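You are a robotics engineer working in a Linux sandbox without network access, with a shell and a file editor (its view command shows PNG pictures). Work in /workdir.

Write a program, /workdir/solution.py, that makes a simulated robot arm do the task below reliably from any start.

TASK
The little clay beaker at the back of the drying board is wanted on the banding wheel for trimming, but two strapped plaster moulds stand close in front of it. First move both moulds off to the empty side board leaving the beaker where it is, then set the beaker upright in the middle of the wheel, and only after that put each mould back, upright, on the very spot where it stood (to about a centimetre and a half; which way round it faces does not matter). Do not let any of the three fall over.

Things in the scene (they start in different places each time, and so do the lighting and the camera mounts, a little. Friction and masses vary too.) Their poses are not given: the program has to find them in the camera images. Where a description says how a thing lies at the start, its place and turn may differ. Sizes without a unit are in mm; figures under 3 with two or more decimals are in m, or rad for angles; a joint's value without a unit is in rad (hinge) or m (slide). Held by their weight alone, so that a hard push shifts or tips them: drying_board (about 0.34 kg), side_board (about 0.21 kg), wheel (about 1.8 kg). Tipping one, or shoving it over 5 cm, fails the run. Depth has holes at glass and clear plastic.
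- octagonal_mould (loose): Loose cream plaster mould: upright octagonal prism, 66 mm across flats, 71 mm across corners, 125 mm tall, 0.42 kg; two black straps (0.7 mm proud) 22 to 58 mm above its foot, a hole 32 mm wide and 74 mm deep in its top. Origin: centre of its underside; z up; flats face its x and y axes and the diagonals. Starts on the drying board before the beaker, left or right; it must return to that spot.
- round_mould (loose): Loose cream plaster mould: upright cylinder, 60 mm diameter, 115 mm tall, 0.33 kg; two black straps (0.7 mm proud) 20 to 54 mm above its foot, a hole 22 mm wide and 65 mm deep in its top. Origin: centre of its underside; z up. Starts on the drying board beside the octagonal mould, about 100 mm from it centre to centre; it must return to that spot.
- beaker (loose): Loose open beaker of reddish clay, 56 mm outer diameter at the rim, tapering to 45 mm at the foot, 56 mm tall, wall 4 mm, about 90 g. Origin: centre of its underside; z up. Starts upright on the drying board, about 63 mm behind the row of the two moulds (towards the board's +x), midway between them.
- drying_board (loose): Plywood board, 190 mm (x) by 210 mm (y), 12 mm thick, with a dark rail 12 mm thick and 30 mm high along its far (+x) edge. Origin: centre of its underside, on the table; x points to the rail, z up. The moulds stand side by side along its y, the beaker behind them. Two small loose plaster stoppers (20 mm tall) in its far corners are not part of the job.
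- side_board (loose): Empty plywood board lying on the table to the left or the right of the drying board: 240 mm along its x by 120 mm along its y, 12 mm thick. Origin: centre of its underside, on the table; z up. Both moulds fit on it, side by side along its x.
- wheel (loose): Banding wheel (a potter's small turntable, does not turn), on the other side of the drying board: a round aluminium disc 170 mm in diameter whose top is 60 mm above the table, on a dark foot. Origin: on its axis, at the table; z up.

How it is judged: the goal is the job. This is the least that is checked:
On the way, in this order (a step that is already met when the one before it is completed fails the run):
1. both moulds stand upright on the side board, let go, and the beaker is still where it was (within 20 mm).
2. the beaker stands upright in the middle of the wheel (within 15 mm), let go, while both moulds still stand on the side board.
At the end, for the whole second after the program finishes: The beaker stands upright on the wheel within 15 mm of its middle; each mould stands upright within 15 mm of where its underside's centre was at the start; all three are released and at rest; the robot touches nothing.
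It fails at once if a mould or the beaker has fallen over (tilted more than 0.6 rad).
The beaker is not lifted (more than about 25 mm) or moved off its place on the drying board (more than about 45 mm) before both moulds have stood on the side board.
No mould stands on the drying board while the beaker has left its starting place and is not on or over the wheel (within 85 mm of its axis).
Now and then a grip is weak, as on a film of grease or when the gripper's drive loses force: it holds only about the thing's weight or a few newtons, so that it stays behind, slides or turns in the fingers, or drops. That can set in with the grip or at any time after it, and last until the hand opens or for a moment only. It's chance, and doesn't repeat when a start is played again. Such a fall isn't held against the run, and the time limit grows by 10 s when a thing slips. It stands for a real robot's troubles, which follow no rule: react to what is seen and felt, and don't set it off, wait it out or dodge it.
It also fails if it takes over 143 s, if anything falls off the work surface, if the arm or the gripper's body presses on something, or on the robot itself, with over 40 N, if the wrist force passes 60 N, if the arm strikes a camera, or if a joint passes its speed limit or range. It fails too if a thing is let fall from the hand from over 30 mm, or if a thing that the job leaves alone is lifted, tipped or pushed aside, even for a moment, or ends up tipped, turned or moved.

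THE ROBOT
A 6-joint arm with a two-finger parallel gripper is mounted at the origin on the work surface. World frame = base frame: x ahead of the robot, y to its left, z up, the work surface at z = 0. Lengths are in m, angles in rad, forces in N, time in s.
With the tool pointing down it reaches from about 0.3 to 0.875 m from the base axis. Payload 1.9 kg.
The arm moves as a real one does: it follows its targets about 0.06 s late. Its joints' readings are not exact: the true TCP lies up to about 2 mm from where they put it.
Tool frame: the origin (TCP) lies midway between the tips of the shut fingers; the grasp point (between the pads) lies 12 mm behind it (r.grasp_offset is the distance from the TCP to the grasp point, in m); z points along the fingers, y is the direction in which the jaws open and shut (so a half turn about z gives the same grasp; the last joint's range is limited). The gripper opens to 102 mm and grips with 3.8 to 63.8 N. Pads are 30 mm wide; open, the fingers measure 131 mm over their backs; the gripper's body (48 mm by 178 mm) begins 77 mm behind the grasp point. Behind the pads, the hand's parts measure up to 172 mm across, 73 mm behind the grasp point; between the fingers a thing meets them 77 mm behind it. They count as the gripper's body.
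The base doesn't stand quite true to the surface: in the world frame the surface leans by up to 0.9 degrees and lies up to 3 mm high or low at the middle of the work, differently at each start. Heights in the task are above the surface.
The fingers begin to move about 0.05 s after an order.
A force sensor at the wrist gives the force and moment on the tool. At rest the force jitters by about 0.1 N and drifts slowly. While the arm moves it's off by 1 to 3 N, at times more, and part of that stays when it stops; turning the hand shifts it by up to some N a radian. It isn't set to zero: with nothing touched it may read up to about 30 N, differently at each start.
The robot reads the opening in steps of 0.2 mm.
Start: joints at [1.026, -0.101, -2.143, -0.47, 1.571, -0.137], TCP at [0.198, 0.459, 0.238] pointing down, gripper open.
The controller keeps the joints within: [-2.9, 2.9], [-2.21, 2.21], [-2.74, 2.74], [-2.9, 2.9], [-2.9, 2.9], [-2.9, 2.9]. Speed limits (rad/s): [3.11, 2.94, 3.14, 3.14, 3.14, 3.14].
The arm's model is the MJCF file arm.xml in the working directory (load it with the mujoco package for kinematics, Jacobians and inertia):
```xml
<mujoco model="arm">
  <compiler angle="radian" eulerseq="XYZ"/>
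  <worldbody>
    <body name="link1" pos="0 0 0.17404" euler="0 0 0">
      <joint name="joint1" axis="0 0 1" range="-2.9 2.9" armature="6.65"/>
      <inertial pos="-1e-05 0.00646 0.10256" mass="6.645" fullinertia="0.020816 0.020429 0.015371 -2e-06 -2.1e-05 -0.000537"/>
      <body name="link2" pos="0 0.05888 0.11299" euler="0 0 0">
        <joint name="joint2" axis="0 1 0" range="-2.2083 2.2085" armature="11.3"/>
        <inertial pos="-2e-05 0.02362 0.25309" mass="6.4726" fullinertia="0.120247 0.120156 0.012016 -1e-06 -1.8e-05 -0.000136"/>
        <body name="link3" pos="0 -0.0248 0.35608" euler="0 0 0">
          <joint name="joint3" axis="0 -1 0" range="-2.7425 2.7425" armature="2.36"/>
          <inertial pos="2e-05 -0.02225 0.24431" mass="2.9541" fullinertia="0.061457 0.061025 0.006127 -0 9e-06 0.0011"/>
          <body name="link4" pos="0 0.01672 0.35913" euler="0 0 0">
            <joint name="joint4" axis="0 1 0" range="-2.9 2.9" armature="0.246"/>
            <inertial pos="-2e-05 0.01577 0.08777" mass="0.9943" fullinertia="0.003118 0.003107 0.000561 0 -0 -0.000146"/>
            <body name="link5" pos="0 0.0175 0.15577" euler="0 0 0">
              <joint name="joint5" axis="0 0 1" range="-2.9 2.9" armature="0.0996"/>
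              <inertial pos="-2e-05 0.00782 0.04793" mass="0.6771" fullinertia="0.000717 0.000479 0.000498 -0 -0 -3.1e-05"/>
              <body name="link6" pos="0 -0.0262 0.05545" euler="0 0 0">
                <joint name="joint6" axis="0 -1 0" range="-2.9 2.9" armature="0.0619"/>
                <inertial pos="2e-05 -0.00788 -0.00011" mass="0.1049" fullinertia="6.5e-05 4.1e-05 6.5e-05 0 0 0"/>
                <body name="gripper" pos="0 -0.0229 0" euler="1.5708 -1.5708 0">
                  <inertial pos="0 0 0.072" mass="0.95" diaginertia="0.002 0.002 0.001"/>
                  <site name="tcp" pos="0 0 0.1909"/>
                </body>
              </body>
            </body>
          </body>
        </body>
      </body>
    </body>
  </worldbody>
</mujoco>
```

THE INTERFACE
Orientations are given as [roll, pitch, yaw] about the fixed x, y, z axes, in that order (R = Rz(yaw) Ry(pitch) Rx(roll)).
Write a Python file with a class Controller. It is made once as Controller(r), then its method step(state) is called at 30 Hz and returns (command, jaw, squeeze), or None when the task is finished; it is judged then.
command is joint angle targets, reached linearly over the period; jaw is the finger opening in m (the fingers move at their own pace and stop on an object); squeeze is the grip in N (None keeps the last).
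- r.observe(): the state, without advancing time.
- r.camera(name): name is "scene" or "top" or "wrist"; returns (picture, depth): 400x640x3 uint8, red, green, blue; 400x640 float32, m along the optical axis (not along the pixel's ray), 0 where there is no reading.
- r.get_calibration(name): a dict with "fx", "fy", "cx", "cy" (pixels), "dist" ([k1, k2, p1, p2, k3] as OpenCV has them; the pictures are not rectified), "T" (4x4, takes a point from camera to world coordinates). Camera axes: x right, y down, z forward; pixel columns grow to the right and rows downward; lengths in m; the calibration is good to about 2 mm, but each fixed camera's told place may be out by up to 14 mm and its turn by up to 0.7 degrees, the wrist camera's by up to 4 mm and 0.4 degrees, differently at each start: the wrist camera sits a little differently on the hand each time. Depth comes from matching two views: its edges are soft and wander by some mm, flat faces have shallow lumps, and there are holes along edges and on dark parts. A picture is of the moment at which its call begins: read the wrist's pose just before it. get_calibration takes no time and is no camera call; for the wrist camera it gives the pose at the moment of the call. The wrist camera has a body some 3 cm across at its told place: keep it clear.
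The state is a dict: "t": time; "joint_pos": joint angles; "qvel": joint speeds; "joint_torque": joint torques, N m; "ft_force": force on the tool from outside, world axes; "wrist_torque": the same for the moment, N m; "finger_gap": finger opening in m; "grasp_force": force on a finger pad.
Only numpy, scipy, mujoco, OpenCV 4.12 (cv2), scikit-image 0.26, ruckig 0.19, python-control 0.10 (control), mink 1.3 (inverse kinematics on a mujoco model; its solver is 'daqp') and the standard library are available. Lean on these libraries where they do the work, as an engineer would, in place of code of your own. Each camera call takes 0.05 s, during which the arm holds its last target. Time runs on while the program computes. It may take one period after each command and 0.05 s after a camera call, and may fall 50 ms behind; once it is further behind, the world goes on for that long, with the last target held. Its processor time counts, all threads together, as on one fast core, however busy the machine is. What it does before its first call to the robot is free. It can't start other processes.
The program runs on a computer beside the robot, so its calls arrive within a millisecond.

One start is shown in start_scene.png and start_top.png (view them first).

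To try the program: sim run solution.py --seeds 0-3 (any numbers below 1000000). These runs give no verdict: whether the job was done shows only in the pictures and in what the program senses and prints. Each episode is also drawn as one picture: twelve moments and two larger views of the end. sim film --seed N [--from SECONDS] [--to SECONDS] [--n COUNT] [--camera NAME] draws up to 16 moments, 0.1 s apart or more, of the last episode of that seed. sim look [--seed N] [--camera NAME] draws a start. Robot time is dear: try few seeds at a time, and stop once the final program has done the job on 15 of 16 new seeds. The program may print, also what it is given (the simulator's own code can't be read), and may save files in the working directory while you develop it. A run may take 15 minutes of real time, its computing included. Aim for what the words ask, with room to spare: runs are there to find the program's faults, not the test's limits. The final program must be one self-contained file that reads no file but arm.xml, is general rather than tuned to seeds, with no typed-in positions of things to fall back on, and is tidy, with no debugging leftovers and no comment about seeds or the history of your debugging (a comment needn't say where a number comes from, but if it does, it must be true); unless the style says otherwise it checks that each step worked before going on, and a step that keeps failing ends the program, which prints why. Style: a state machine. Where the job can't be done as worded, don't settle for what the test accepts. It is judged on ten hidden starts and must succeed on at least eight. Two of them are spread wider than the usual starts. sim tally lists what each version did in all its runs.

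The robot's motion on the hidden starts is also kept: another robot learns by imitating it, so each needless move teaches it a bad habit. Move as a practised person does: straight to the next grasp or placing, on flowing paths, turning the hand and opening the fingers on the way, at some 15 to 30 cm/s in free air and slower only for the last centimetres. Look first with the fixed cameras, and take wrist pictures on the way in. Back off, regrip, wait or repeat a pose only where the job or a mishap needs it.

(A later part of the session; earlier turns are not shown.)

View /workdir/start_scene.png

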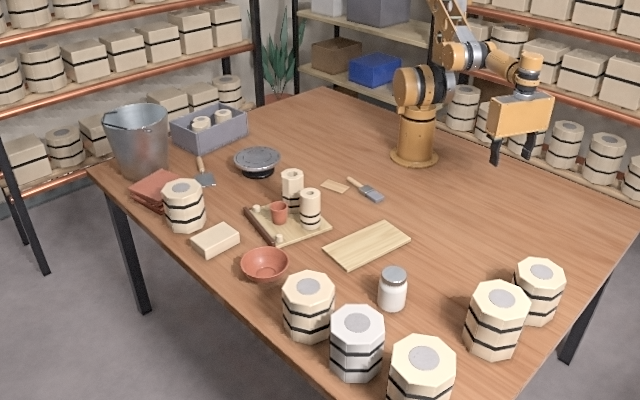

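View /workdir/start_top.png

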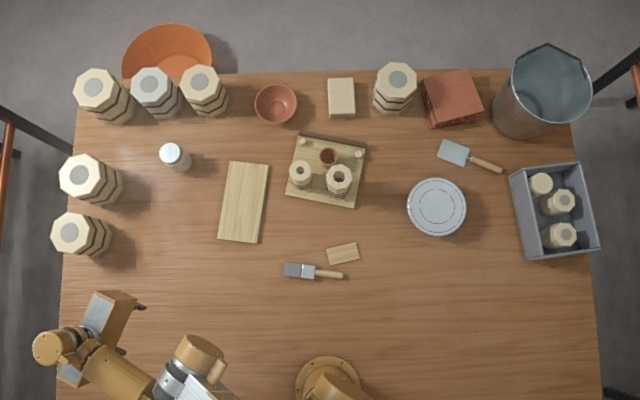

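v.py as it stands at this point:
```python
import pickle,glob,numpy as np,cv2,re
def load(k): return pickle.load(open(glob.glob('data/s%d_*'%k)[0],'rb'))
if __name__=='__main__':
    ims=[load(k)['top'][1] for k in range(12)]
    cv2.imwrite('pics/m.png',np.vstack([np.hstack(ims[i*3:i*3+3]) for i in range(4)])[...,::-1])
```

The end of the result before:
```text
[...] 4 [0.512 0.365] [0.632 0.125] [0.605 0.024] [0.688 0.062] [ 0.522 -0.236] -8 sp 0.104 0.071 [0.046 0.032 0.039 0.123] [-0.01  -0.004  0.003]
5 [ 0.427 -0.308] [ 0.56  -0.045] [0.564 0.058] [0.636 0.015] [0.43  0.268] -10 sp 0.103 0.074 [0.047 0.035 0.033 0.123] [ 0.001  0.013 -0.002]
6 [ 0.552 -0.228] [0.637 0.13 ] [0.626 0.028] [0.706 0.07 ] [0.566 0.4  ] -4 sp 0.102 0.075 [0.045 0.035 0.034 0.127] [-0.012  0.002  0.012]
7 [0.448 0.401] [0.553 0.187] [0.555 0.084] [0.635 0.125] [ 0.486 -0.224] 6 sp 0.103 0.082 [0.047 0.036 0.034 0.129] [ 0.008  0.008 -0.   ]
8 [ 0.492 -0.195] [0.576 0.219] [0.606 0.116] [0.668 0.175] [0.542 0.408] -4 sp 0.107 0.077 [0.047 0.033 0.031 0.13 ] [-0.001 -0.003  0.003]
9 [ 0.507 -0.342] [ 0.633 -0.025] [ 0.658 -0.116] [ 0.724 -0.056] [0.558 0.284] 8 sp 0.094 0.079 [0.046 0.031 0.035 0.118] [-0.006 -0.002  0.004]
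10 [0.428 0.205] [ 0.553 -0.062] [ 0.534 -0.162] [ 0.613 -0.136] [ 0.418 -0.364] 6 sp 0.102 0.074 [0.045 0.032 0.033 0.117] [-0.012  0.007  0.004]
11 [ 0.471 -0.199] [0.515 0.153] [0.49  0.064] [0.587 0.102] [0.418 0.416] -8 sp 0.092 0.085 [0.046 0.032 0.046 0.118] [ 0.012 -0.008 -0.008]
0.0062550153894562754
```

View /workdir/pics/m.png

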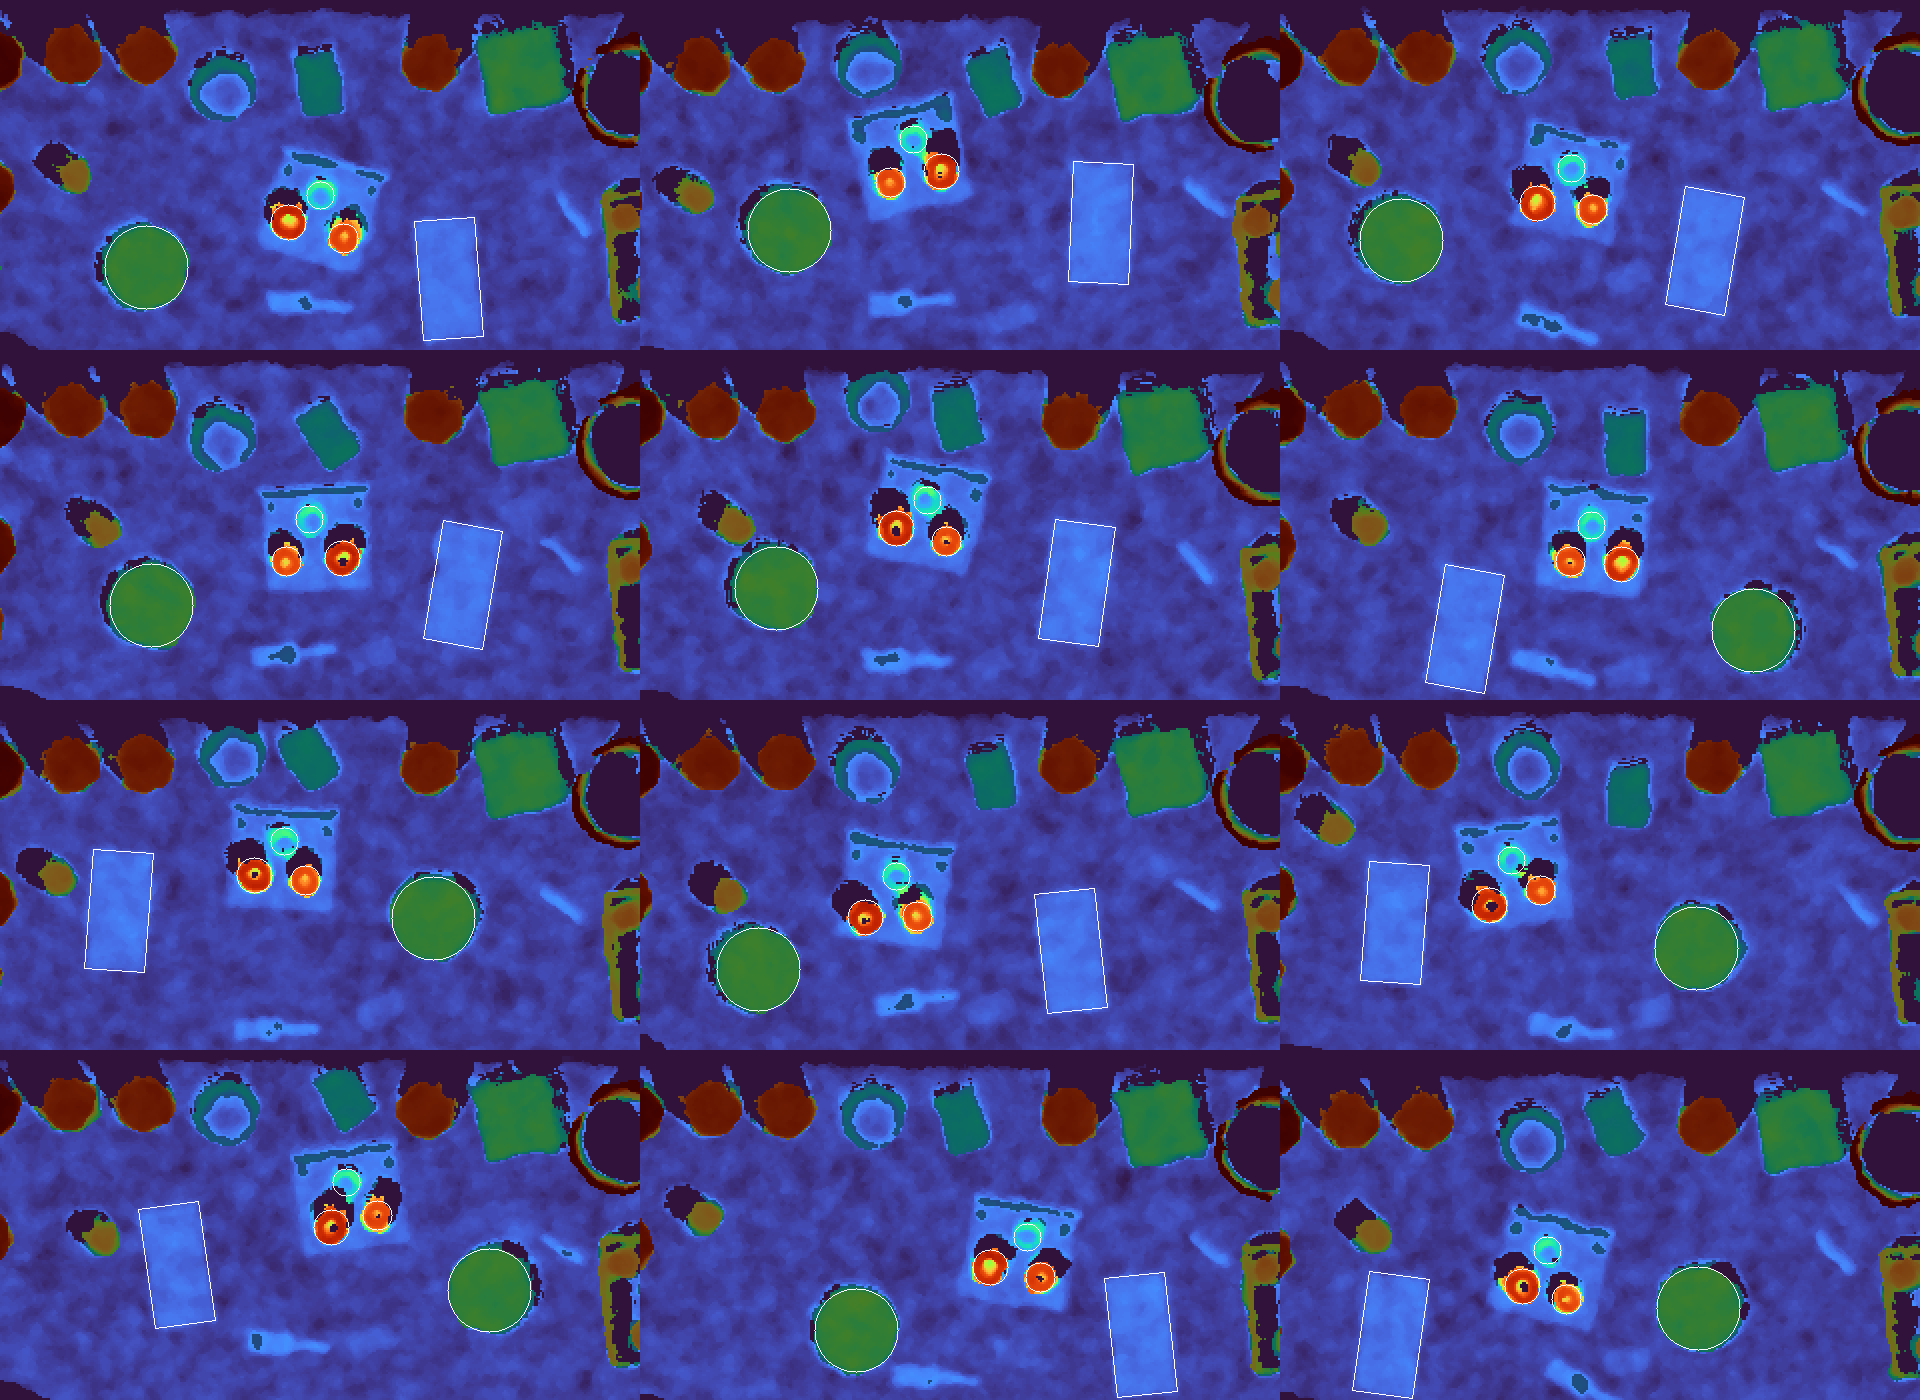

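```bash
cd /workdir; cat > p2.py <<'E'


# ---------------------------------------------------------------- close views from the wrist

def calibrate_wrist(camera, view, hand_pose):
    """Correct the wrist camera's told place so that the open pads appear where they are."""
    local = (view.points[view.valid & (view.picture.max(-1) < 130)] - hand_pose[:3, 3]) @ hand_pose[:3, :3]
    local = local[(np.abs(local - [0, 0, -0.013]) < [0.025, 0.07, 0.012]).all(1)]
    faces, fronts = [], []
    for side in (-1, 1):
        pad = local[local[:, 1] * side > 0.04]
        if len(pad) < 60:
            return
        faces.append(np.median(pad[(pad[:, 0] < 0.008) & (pad[:, 2] < -0.005), 1]))
        fronts.append(np.percentile(pad[:, 0], 90))
    error = np.nan_to_num([np.mean(fronts) - PAD_HALF_WIDTH, np.mean(faces), 0]).clip(-0.005, 0.005)
    camera.correction[:3, 3] = -view.pose[:3, :3].T @ hand_pose[:3, :3] @ error


def locate(view, thing, slack):
    P = view.points
    m = view.valid & (norm(P[..., :2] - thing.foot[:2]) < thing.radius + slack) & (np.abs(P[..., 2] - thing.top) < 0.012)
    Q = P[m]
    if len(Q) < 100: return None
    c = Q[:, :2].mean(0)
    for _ in range(3):
        m = view.valid & (norm(P[..., :2] - c) < thing.radius + 0.008) & (np.abs(P[..., 2] - thing.top) < 0.012)
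        Q = P[m]; z = np.percentile(Q[:, 2], 80); Q = Q[Q[:, 2] > z - 0.005]
        c = np.array(cv2.minEnclosingCircle(Q[:, :2] * 1000)[0]) / 1000
    return np.r_[c, z - thing.height], None


def surface_height(view, place, expected, radius):
    points = view.points[::2, ::2][view.valid[::2, ::2]]
    heights = points[norm(points[:, :2] - place) < radius, 2]
    heights = heights[np.abs(heights - expected) < 0.008]
    return float(np.median(heights)) if len(heights) > 30 else None


# ---------------------------------------------------------------- motion

def hand_rotation(yaw):
    """The hand pointing down, its x axis (the camera's side) heading along yaw."""
    return Rotation.from_euler("xyz", [np.pi, 0, yaw]).as_matrix()


class Arm:
    """Forward and inverse kinematics."""

    def __init__(self):
        self.model = mujoco.MjModel.from_xml_path("arm.xml")
        self.commanded = mink.Configuration(self.model)
        self.measured = mink.Configuration(self.model)
        self.task = mink.FrameTask("tcp", "site", position_cost=1.0, orientation_cost=0.3)
        self.limits = [mink.ConfigurationLimit(self.model, min_distance_from_limits=0.03),
                       mink.VelocityLimit(self.model, {f"joint{i}": 2.4 for i in range(1, 7)})]

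    def pose(self, joints):
        self.measured.update(joints)
        return self.measured.get_transform_frame_to_world("tcp", "site").as_matrix()

    def joints_for(self, position, rotation):
        self.task.set_target(mink.SE3.from_rotation_and_translation(mink.SO3.from_matrix(rotation), position))
        for _ in range(2):
            speed = mink.solve_ik(self.commanded, [self.task], DT / 2, "daqp", damping=1e-6, limits=self.limits)
            self.commanded.integrate_inplace(speed, DT / 2)
        return self.commanded.q.copy()


class Profile:
    """Jerk-limited motion of a few coordinates, which can be given a new goal at any moment."""

    def __init__(self, position):
        self.size = len(position)
        self.state = np.array([position, np.zeros(self.size), np.zeros(self.size)], float)
        self.generator = Ruckig(self.size)

    def plan(self, goal, limits, end_speed=0.0):
        """States (position, velocity, acceleration), one for each period; goal None only brakes."""
        request = InputParameter(self.size)
        request.synchronization = Synchronization.Phase
        request.current_position, request.current_velocity, request.current_acceleration = self.state.tolist()
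        request.max_velocity, request.max_acceleration, request.max_jerk = np.reshape(limits, (3, -1)).tolist()
        request.target_velocity = [end_speed] * self.size
        if goal is None:
            request.control_interface = ControlInterface.Velocity
        else:
            request.target_position = np.ravel(goal).tolist()
        trajectory = Trajectory(self.size)
        self.generator.calculate(request, trajectory)
        periods = max(int(np.ceil(trajectory.duration / DT)), 1)
        return np.array([trajectory.at_time((k + 1) * DT) for k in range(periods)])


class Hand:
    """The commanded pose of the hand: level (x, y, yaw) and upright (z) motion are kept apart."""

    def __init__(self, pose):
        self.level = Profile([pose[0, 3], pose[1, 3], heading(pose[:2, 0])])
        self.upright = Profile([pose[2, 3]])

    @property
    def position(self):
        return np.r_[self.level.state[0, :2], self.upright.state[0]]

    @property
    def yaw(self):
        return self.level.state[0, 2]


class Move:
    """A flowing move: up, across and down, overlapping as far as what lies below allows.

    floor(poses) gives the least height of the TCP for rows of (x, y, yaw).  It does not hold
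    straight above the start and the goal.  Until the wrist has had its look at the goal, the
    hand keeps to look_height.
    """

    LEVEL = np.array([[0.28, 0.28, 1.6], [0.7, 0.7, 4.0], [4.0, 4.0, 25.0]])
    UPRIGHT = (0.22, 0.8, 6.0)
    WELL = 0.003
    ARCH = 0.015
    LOOK_DISTANCE = 0.022

    def __init__(self, hand, goal, yaw, floor, look_height=None, end_speed=0.0):
        self.hand, self.goal, self.end_speed = hand, goal, end_speed
        start = hand.level.state[0]
        way = np.abs(goal[:2] - start[:2])
        limits = self.LEVEL.copy()
        limits[:, :2] *= np.maximum(way / max(norm(way), 1e-6), 0.5)
        self.across = hand.level.plan(np.r_[goal[:2], yaw], limits)
        poses = self.across[:, 0]
        to_go = self.distance(poses, poses[-1])
        self.floor = floor(poses)
        self.crossing = bool(np.abs(hand.level.state[1]).max() > 1e-4)
        self.floor[(to_go < self.WELL) | (self.distance(poses, start) < self.WELL)] = -np.inf
        self.look_at = None
        if look_height is not None:
            self.look_at = int(np.argmax(to_go < self.LOOK_DISTANCE))
            self.floor[self.look_at] = max(self.floor[self.look_at], look_height)
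        self.cruise = max(self.floor.max() + self.ARCH, goal[2])
        self.done_across = 0
        self.vertical = None
        self.descending = False

    @staticmethod
    def distance(poses, pose):
        return norm(poses[:, :2] - pose[:2]) + 0.04 * np.abs(poses[:, 2] - pose[2])

    def clears(self, vertical):
        floor = self.floor[self.done_across:]
        heights = vertical[np.minimum(np.arange(len(floor)), len(vertical) - 1), 0, 0]
        return bool((heights >= floor).all())

    @property
    def time_to_look(self):
        return self.look_at is not None and self.done_across > self.look_at

    def advance(self):
        """Move the hand on by one period; True once it has arrived."""
        upright = self.hand.upright
        if not self.descending:
            self.vertical = upright.plan(self.cruise, self.UPRIGHT)
            self.crossing = self.crossing or self.clears(self.vertical)
            if self.crossing:
                down = upright.plan(self.goal[2], self.UPRIGHT, self.end_speed)
                if self.clears(down):
                    self.vertical, self.descending = down, True
        if len(self.vertical):
            upright.state, self.vertical = self.vertical[0], self.vertical[1:]
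        if self.crossing and self.done_across < len(self.across):
            self.hand.level.state = self.across[self.done_across]
            self.done_across += 1
        return self.descending and not len(self.vertical) and self.done_across == len(self.across)


# ---------------------------------------------------------------- the job

@dataclass
class Transfer:
    thing: Thing
    onto: str   # "side board", "wheel" or "drying board"


class Workspace:
    """What is known of the table: where things stand, where they go and what is in the way."""

    CLEARANCE = 0.012
    SLOT = 0.065

    def __init__(self, table_map, plane, things):
        self.plane, self.things = plane, things
        octagonal, round_, beaker = things
        for thing, place in zip(things, table_map.find_group()):
            thing.foot = np.r_[place, self.table(place) + BOARD_HEIGHT]
        middle = (octagonal.foot[:2] + round_.foot[:2]) / 2
        self.wheel = table_map.find_wheel()
        centre, angle = table_map.find_side_board(middle, self.wheel)
        self.clutter = table_map.clutter(things)
        self.board_heading = wrap(heading(octagonal.foot - round_.foot) + np.pi / 2, np.pi)
        first, second = sorted((octagonal, round_), key=lambda mould: norm(mould.foot[:2] - centre))
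        self.slots = {first: centre + self.SLOT * unit(angle), second: centre - self.SLOT * unit(angle)}
        self.homes = {}
        self.transfers = [Transfer(first, "side board"), Transfer(second, "side board"),
                          Transfer(beaker, "wheel"),
                          Transfer(second, "drying board"), Transfer(first, "drying board")]

    def table(self, xy):
        return xy @ self.plane[:2] + self.plane[2]

    def register(self, shift, plane):
        """Shift all that the top camera found, now that the wrist has shown its error."""
        self.plane = plane
        self.wheel = self.wheel + shift
        self.clutter[:, :2] += shift
        self.slots = {mould: slot + shift for mould, slot in self.slots.items()}
        for thing in self.things:
            place = thing.foot[:2] + shift
            thing.foot = np.r_[place, self.table(place) + BOARD_HEIGHT]

    def destination(self, transfer):
        if transfer.onto == "drying board":
            return self.homes[transfer.thing].copy()
        if transfer.onto == "wheel":
            return np.r_[self.wheel, self.table(self.wheel) + WHEEL_HEIGHT]
        slot = self.slots[transfer.thing]
        return np.r_[slot, self.table(slot) + BOARD_HEIGHT]

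    def obstacles(self, poses, without):
        """Points (x, y, z) on top of whatever is near the poses."""
        low, high = poses[:, :2].min(0) - 0.13, poses[:, :2].max(0) + 0.13
        near = self.clutter[((self.clutter[:, :2] > low) & (self.clutter[:, :2] < high)).all(1)][::3]
        parts = [np.c_[near[:, :2], near[:, 2] + self.table(near[:, :2])]]
        ring = unit(np.linspace(0, 2 * np.pi, 24, endpoint=False)).T
        for thing in self.things:
            if thing is not without:
                outline = thing.foot[:2] + thing.radius * np.r_[ring, ring[::3] / 2]
                parts.append(np.c_[outline, np.full(len(outline), thing.top)])
        return np.concatenate(parts)

    def floor(self, poses, opening, without=None, hang=None, margin=CLEARANCE):
        """Least TCP heights at poses (x, y, yaw); with hang, 'without' hangs that far below the TCP."""
        points = self.obstacles(poses, without)
        dx, dy = (points[:, i] - poses[:, i, None] for i in (0, 1))
        cos, sin = np.cos(poses[:, 2:]), np.sin(poses[:, 2:])
        along, across = np.abs(dx * cos + dy * sin), np.abs(dy * cos - dx * sin)
        fingers = (along < PAD_HALF_WIDTH + margin) & (across < opening / 2 + FINGER_THICKNESS + 0.005 + margin)
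        body = (along < 0.085 + margin) & (across < 0.089 + margin)
        below = np.where(fingers, 0.0, np.where(body, -0.080, -np.inf))
        boards = self.table(poses[:, :2]) + BOARD_HEIGHT
        if hang is not None:
            below[np.hypot(dx, dy) < without.radius + margin] = hang
            boards = boards + hang + 0.008
        return np.maximum((points[:, 2] + below).max(1), boards) + self.CLEARANCE

    def grip_yaw(self, thing, tcp, preferred, flats=None):
        """The yaw nearest to the preferred one that leaves the open fingers room at tcp."""
        if flats is None:
            yaws = preferred + np.radians(np.arange(-180, 181, 15))
        else:
            yaws = preferred + wrap(flats - preferred, np.pi / 4) + np.pi / 4 * np.arange(-4, 5)
        yaws = yaws[np.abs(yaws - heading(tcp)) < 2.6]
        poses = np.c_[np.tile(tcp[:2], (len(yaws), 1)), yaws]
        cost = np.abs(yaws - preferred)
        for margin, weight in ((0.006, 6.0), (0.016, 1.0)):
            lack = self.floor(poses, thing.opening, thing, margin=margin) - self.CLEARANCE / 2 - tcp[2]
            cost += weight * np.clip(lack / 0.01, 0, 1)
        return yaws[cost.argmin()]
E
cat > p3.py <<'E'


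class Controller:
    CREEP = 0.02

    def __init__(self, robot):
        self.arm = Arm()
        self.robot = robot
        self.top, self.wrist = Camera(robot, "top"), Camera(robot, "wrist")
        self.jaw, self.squeeze = JAW_MAX, 20.0
        self.state = self.survey
        self.fresh = True

    def step(self, sensed):
        self.sensed = sensed
        try:
            while True:
                following = self.state()
                self.fresh = False
                if following is None:
                    break
                print(round(sensed["t"], 2), following.__name__)
                self.state, self.fresh, self.since = following, True, sensed["t"]
                if following == self.done: return None
        except Failure as failure:
            print("Stopped:", failure)
            return None
        return self.arm.joints_for(self.hand.position, hand_rotation(self.hand.yaw)), self.jaw, self.squeeze

    def done(self): pass

    def survey(self):
        q = self.sensed["joint_pos"]
        pose = self.arm.pose(q)
        self.arm.commanded.update(q)
        self.hand = Hand(pose)
        m = TableMap(self.top.shoot(), pose[:3, 3])
        v = self.wrist.shoot()
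        calibrate_wrist(self.wrist, v, pose)
        self.space = Workspace(m, fit_table(v), make_things())
        self.registered = False
        return self.reach

    def reach(self):
        sp = self.space; thing = sp.transfers[0].thing
        def plan(look):
            goal = np.r_[thing.foot[:2], thing.top - thing.grip_depth]
            pref = sp.board_heading + (np.pi / 2 if thing.height > .1 else 0)
            yaw = sp.grip_yaw(thing, goal, pref, thing.facing)
            self.move = Move(self.hand, goal, yaw, lambda p: sp.floor(p, JAW_MAX), thing.top + (0.04 if self.registered else .07) if look else None)
        if self.fresh: plan(True)
        if self.move.done_across > 5: self.jaw = thing.opening
        if self.move.time_to_look:
            v = self.wrist.shoot()
            foot, facing = locate(v, thing, 0.02)
            print('look', thing.name, foot, foot - thing.foot)
            if not self.registered:
                sp.register(foot[:2] - thing.foot[:2], fit_table(v)); self.registered = True
            thing.foot = foot
            sp.homes.setdefault(thing, foot)
            plan(False)
        if self.move.advance(): return self.grip

    def grip(self):
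        thing = self.space.transfers[0].thing
        self.jaw, self.squeeze = 0.0, thing.squeeze
        if self.sensed["t"] - self.since > 0.8:
            self.wrist.shoot()
            self.hang = self.hand.position[2] - thing.foot[2]
            return self.carry

    def carry(self):
        sp = self.space; tr = sp.transfers[0]; thing = tr.thing
        def plan(look):
            goal = self.dest + [0, 0, self.hang + 0.005]
            yaw = sp.grip_yaw(thing, goal, self.hand.yaw) if look else self.move.across[-1, 0, 2]
            self.move = Move(self.hand, goal, yaw, lambda p: sp.floor(p, thing.width, thing, self.hang), goal[2] + .015 if look else None, -self.CREEP)
        if self.fresh:
            self.dest = sp.destination(tr); plan(True)
        if self.move.time_to_look:
            v = self.wrist.shoot()
            z = surface_height(v, self.dest[:2], self.dest[2], 0.055)
            print('surface', z, self.dest)
            if z is not None: self.dest[2] = z
            plan(False)
        if self.move.advance(): return self.lower

    def lower(self):
        if self.fresh: self.f0 = self.sensed["ft_force"][2]
        thing = self.space.transfers[0].thing
        u = self.hand.upright
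        if self.sensed["ft_force"][2] - self.f0 > 4 or u.state[0, 0] < self.dest[2] + self.hang - 0.005:
            print('touch', u.state[0, 0] - self.dest[2] - self.hang)
            u.state[1:] = 0
            return self.release
        u.state[0] -= self.CREEP * DT

    def release(self):
        sp = self.space; thing = sp.transfers[0].thing
        self.jaw = thing.opening
        if self.sensed["finger_gap"] > thing.opening - 0.008:
            self.wrist.shoot()
            thing.foot = self.dest
            sp.transfers.pop(0)
            return self.reach if sp.transfers else self.withdraw

    def withdraw(self):
        if self.fresh: self.move = Move(self.hand, self.hand.position + [0, 0, .09], self.hand.yaw, lambda p: np.zeros(len(p)))
        if self.move.advance(): return self.done
E
cat p1.py p2.py p3.py > solution.py
cat > dev.py <<'E'
import sys, os, time, pickle, numpy as np
sys.path.insert(0,'/workdir')
import solution as S
np.set_printoptions(precision=4,suppress=True,linewidth=170)
class R:
    def __init__(s,r): s.r=r; s.shots=[]; s.grasp_offset=r.grasp_offset; s.cal={}; s.c=None
    def observe(s): return s.r.observe()
    def get_calibration(s,n): s.cal[n]=s.r.get_calibration(n); return s.cal[n]
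    def camera(s,n):
        out=s.r.camera(n); c=s.c
        sp=getattr(c,'space',None)
        s.shots.append(dict(name=n,cal=s.cal[n],im=out[0],dep=out[1],sensed=c.sensed,state=c.state.__name__,corr=c.wrist.correction.copy(),
            thing=pickle.dumps(vars(sp.transfers[0].thing)) if sp and sp.transfers else None, onto=sp.transfers[0].onto if sp and sp.transfers else None,
            wheel=None if sp is None else sp.wheel.copy()))
        return out
class Controller:
    def __init__(s,r):
        s.r=R(r); s.c=S.Controller(s.r); s.r.c=s.c; s.log=[]
    def step(s,st):
        t=time.process_time()
        try: out=s.c.step(st)
        except BaseException: s.save(); raise
        s.log.append(dict(st,state=s.c.state.__name__,cmd=np.r_[s.c.hand.position,s.c.hand.yaw],cpu=time.process_time()-t,jaw=s.c.jaw))
        if out is None: s.save()
        return out
    def save(s):
        os.makedirs('logs',exist_ok=True)
        f='logs/%d.pkl'%len(os.listdir('logs')); pickle.dump((s.log,s.r.shots),open(f,'wb')); print('log',f)
E
sim run dev.py --seeds 0-0
```

```text
seed 0: ran (34.27 s, 0.27 s of it while the program computed)
  peaks (forces smoothed over 0.04 s; joint_speed as a share of its limit): {'wrist_N': 23.01, 'joint_speed': 0.53}
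  printed:
    0.1 reach
    look round mould [ 0.5055 -0.0521  0.0154] [-0.0062 -0.0032  0.0016]
    3.73 grip
    4.57 carry
    surface 0.014304831624031067 [ 0.4887 -0.2586  0.0142]
    6.2 lower
    touch -0.0026049839634070815
    6.57 release
    6.73 reach
    look octagonal mould [0.5347 0.0593 0.0164] [-0.0044  0.0017 -0.0001]
    9.27 grip
    10.07 carry
    surface 0.01444030087441206 [ 0.359  -0.2677  0.0146]
    12.3 lower
    touch -0.0026708320106687417
    12.67 release
    12.83 reach
    look beaker [0.5816 0.0047 0.0146] [-0.0094  0.0123 -0.0012]
    16.13 grip
    16.93 carry
    surface 0.06725414842367172 [0.4461 0.341  0.0673]
    19.03 lower
    touch -0.004121268180510465
    19.47 release
    19.63 reach
    look octagonal mould [ 0.3584 -0.2683  0.0134] [-0.0006 -0.0006 -0.001 ]
    23.07 grip
    23.87 carry
    surface 0.01671752706170082 [0.5347 0.0593 0.0164]
    26.23 lower
    touch -0.0011068085619357626
    26.53 release
    26.7 reach
    look round mould [ 0.4911 -0.2608  0.0138] [ 0.0024 -0.0022 -0.0005]
    29.17 grip
    29.97 carry
    surface 0.015859661623835564 [ 0.5055 -0.0521  0.0154]
    31.6 lower
    touch -0.0014697502417323483
    31.9 release
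    32.07 withdraw
    32.92 done
    log logs/0.pkl
seed 0 drawn, picture: /workdir/pics/film_13_0.png
1 run
```

View /workdir/pics/film_13_0.png

```bash
cd /workdir; python -c "import matplotlib" ; cat > pl.py <<'E'
import pickle,sys,numpy as np,cv2
from solution import Arm
def plot(n,t0=0,t1=999,out='pics/p.png'):
    log,shots=pickle.load(open('logs/%s.pkl'%n,'rb'))
    log=[l for l in log if t0<=l['t']<=t1]
    A=Arm(); t=np.array([l['t'] for l in log]); P=np.array([A.pose(l['joint_pos'])[:3,3] for l in log]); C=np.array([l['cmd'] for l in log])
    F=np.array([l['ft_force'] for l in log]);M=np.array([l['wrist_torque'] for l in log])
    V=np.diff(P,axis=0,prepend=P[:1])/np.diff(t,prepend=t[0]-1)[:,None]
    rows=[('z',np.c_[P[:,2],C[:,2]]),('speed xy,z,all',np.c_[np.linalg.norm(V[:,:2],axis=1),V[:,2],np.linalg.norm(V,axis=1)]),('F',np.clip(F-F[0],-9,9)),('M',M-M[0]),('gap,grip',np.c_[[l['finger_gap']*1e3 for l in log],[l['grasp_force'] for l in log]]),('yaw',C[:,3:]),('cpu',np.c_[[min(l['cpu'],.1) for l in log]])]
    W=1900;ims=[]
    for name,Y in rows:
        H=300 if name=='F' else 160
        im=np.full((H,W,3),255,np.uint8); lo,hi=Y.min(),Y.max()+1e-9
        x=(t-t[0])/(t[-1]-t[0])*(W-1)
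        for s in range(int(t[0])+1,int(t[-1])+1):
            xx=int((s-t[0])/(t[-1]-t[0])*W); cv2.line(im,(xx,0),(xx,H),(230,230,230)); cv2.putText(im,str(s),(xx,H-3),0,.35,(0,0,0))
        if name=='F':
            for f in range(-8,9,2): yy=int(H-5-(f-lo)/(hi-lo)*(H-10)); cv2.line(im,(0,yy),(W,yy),(225,225,225))
        for i in range(1,len(log)):
            if log[i]['state']!=log[i-1]['state']:
                cv2.line(im,(int(x[i]),0),(int(x[i]),H),(150,200,200))
                if name=='z': cv2.putText(im,log[i]['state'][:4],(int(x[i]),25+12*(i%4)),0,.4,(0,0,0))
        for j in range(Y.shape[1]): cv2.polylines(im,[np.c_[x,H-5-(Y[:,j]-lo)/(hi-lo)*(H-10)].astype(np.int32)],False,[(0,0,220),(0,150,0),(220,0,0)][j],1,cv2.LINE_AA)
        cv2.putText(im,'%s %.3f..%.3f'%(name,lo,hi),(5,12),0,.45,(0,0,0)); im[-1]=0; ims.append(im)
    cv2.imwrite(out,np.vstack(ims))
    ims=[]
    for s in shots:
        if t0<=s['sensed']['t']<=t1:
            im=s['im'][:310,100:540,::-1].copy(); cv2.putText(im,'%s %.1f'%(s['state'],s['sensed']['t']),(5,20),0,.6,(255,255,255),2); ims.append(im)
    while len(ims)%4: ims.append(ims[0]*0)
    cv2.imwrite('pics/m.png',np.vstack([np.hstack(ims[i:i+4]) for i in range(0,len(ims),4)]))
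if __name__=='__main__': plot(sys.argv[1],*map(float,sys.argv[2:]))
E
python pl.py 0 0.2
```

View /workdir/pics/p.png

View /workdir/pics/m.png

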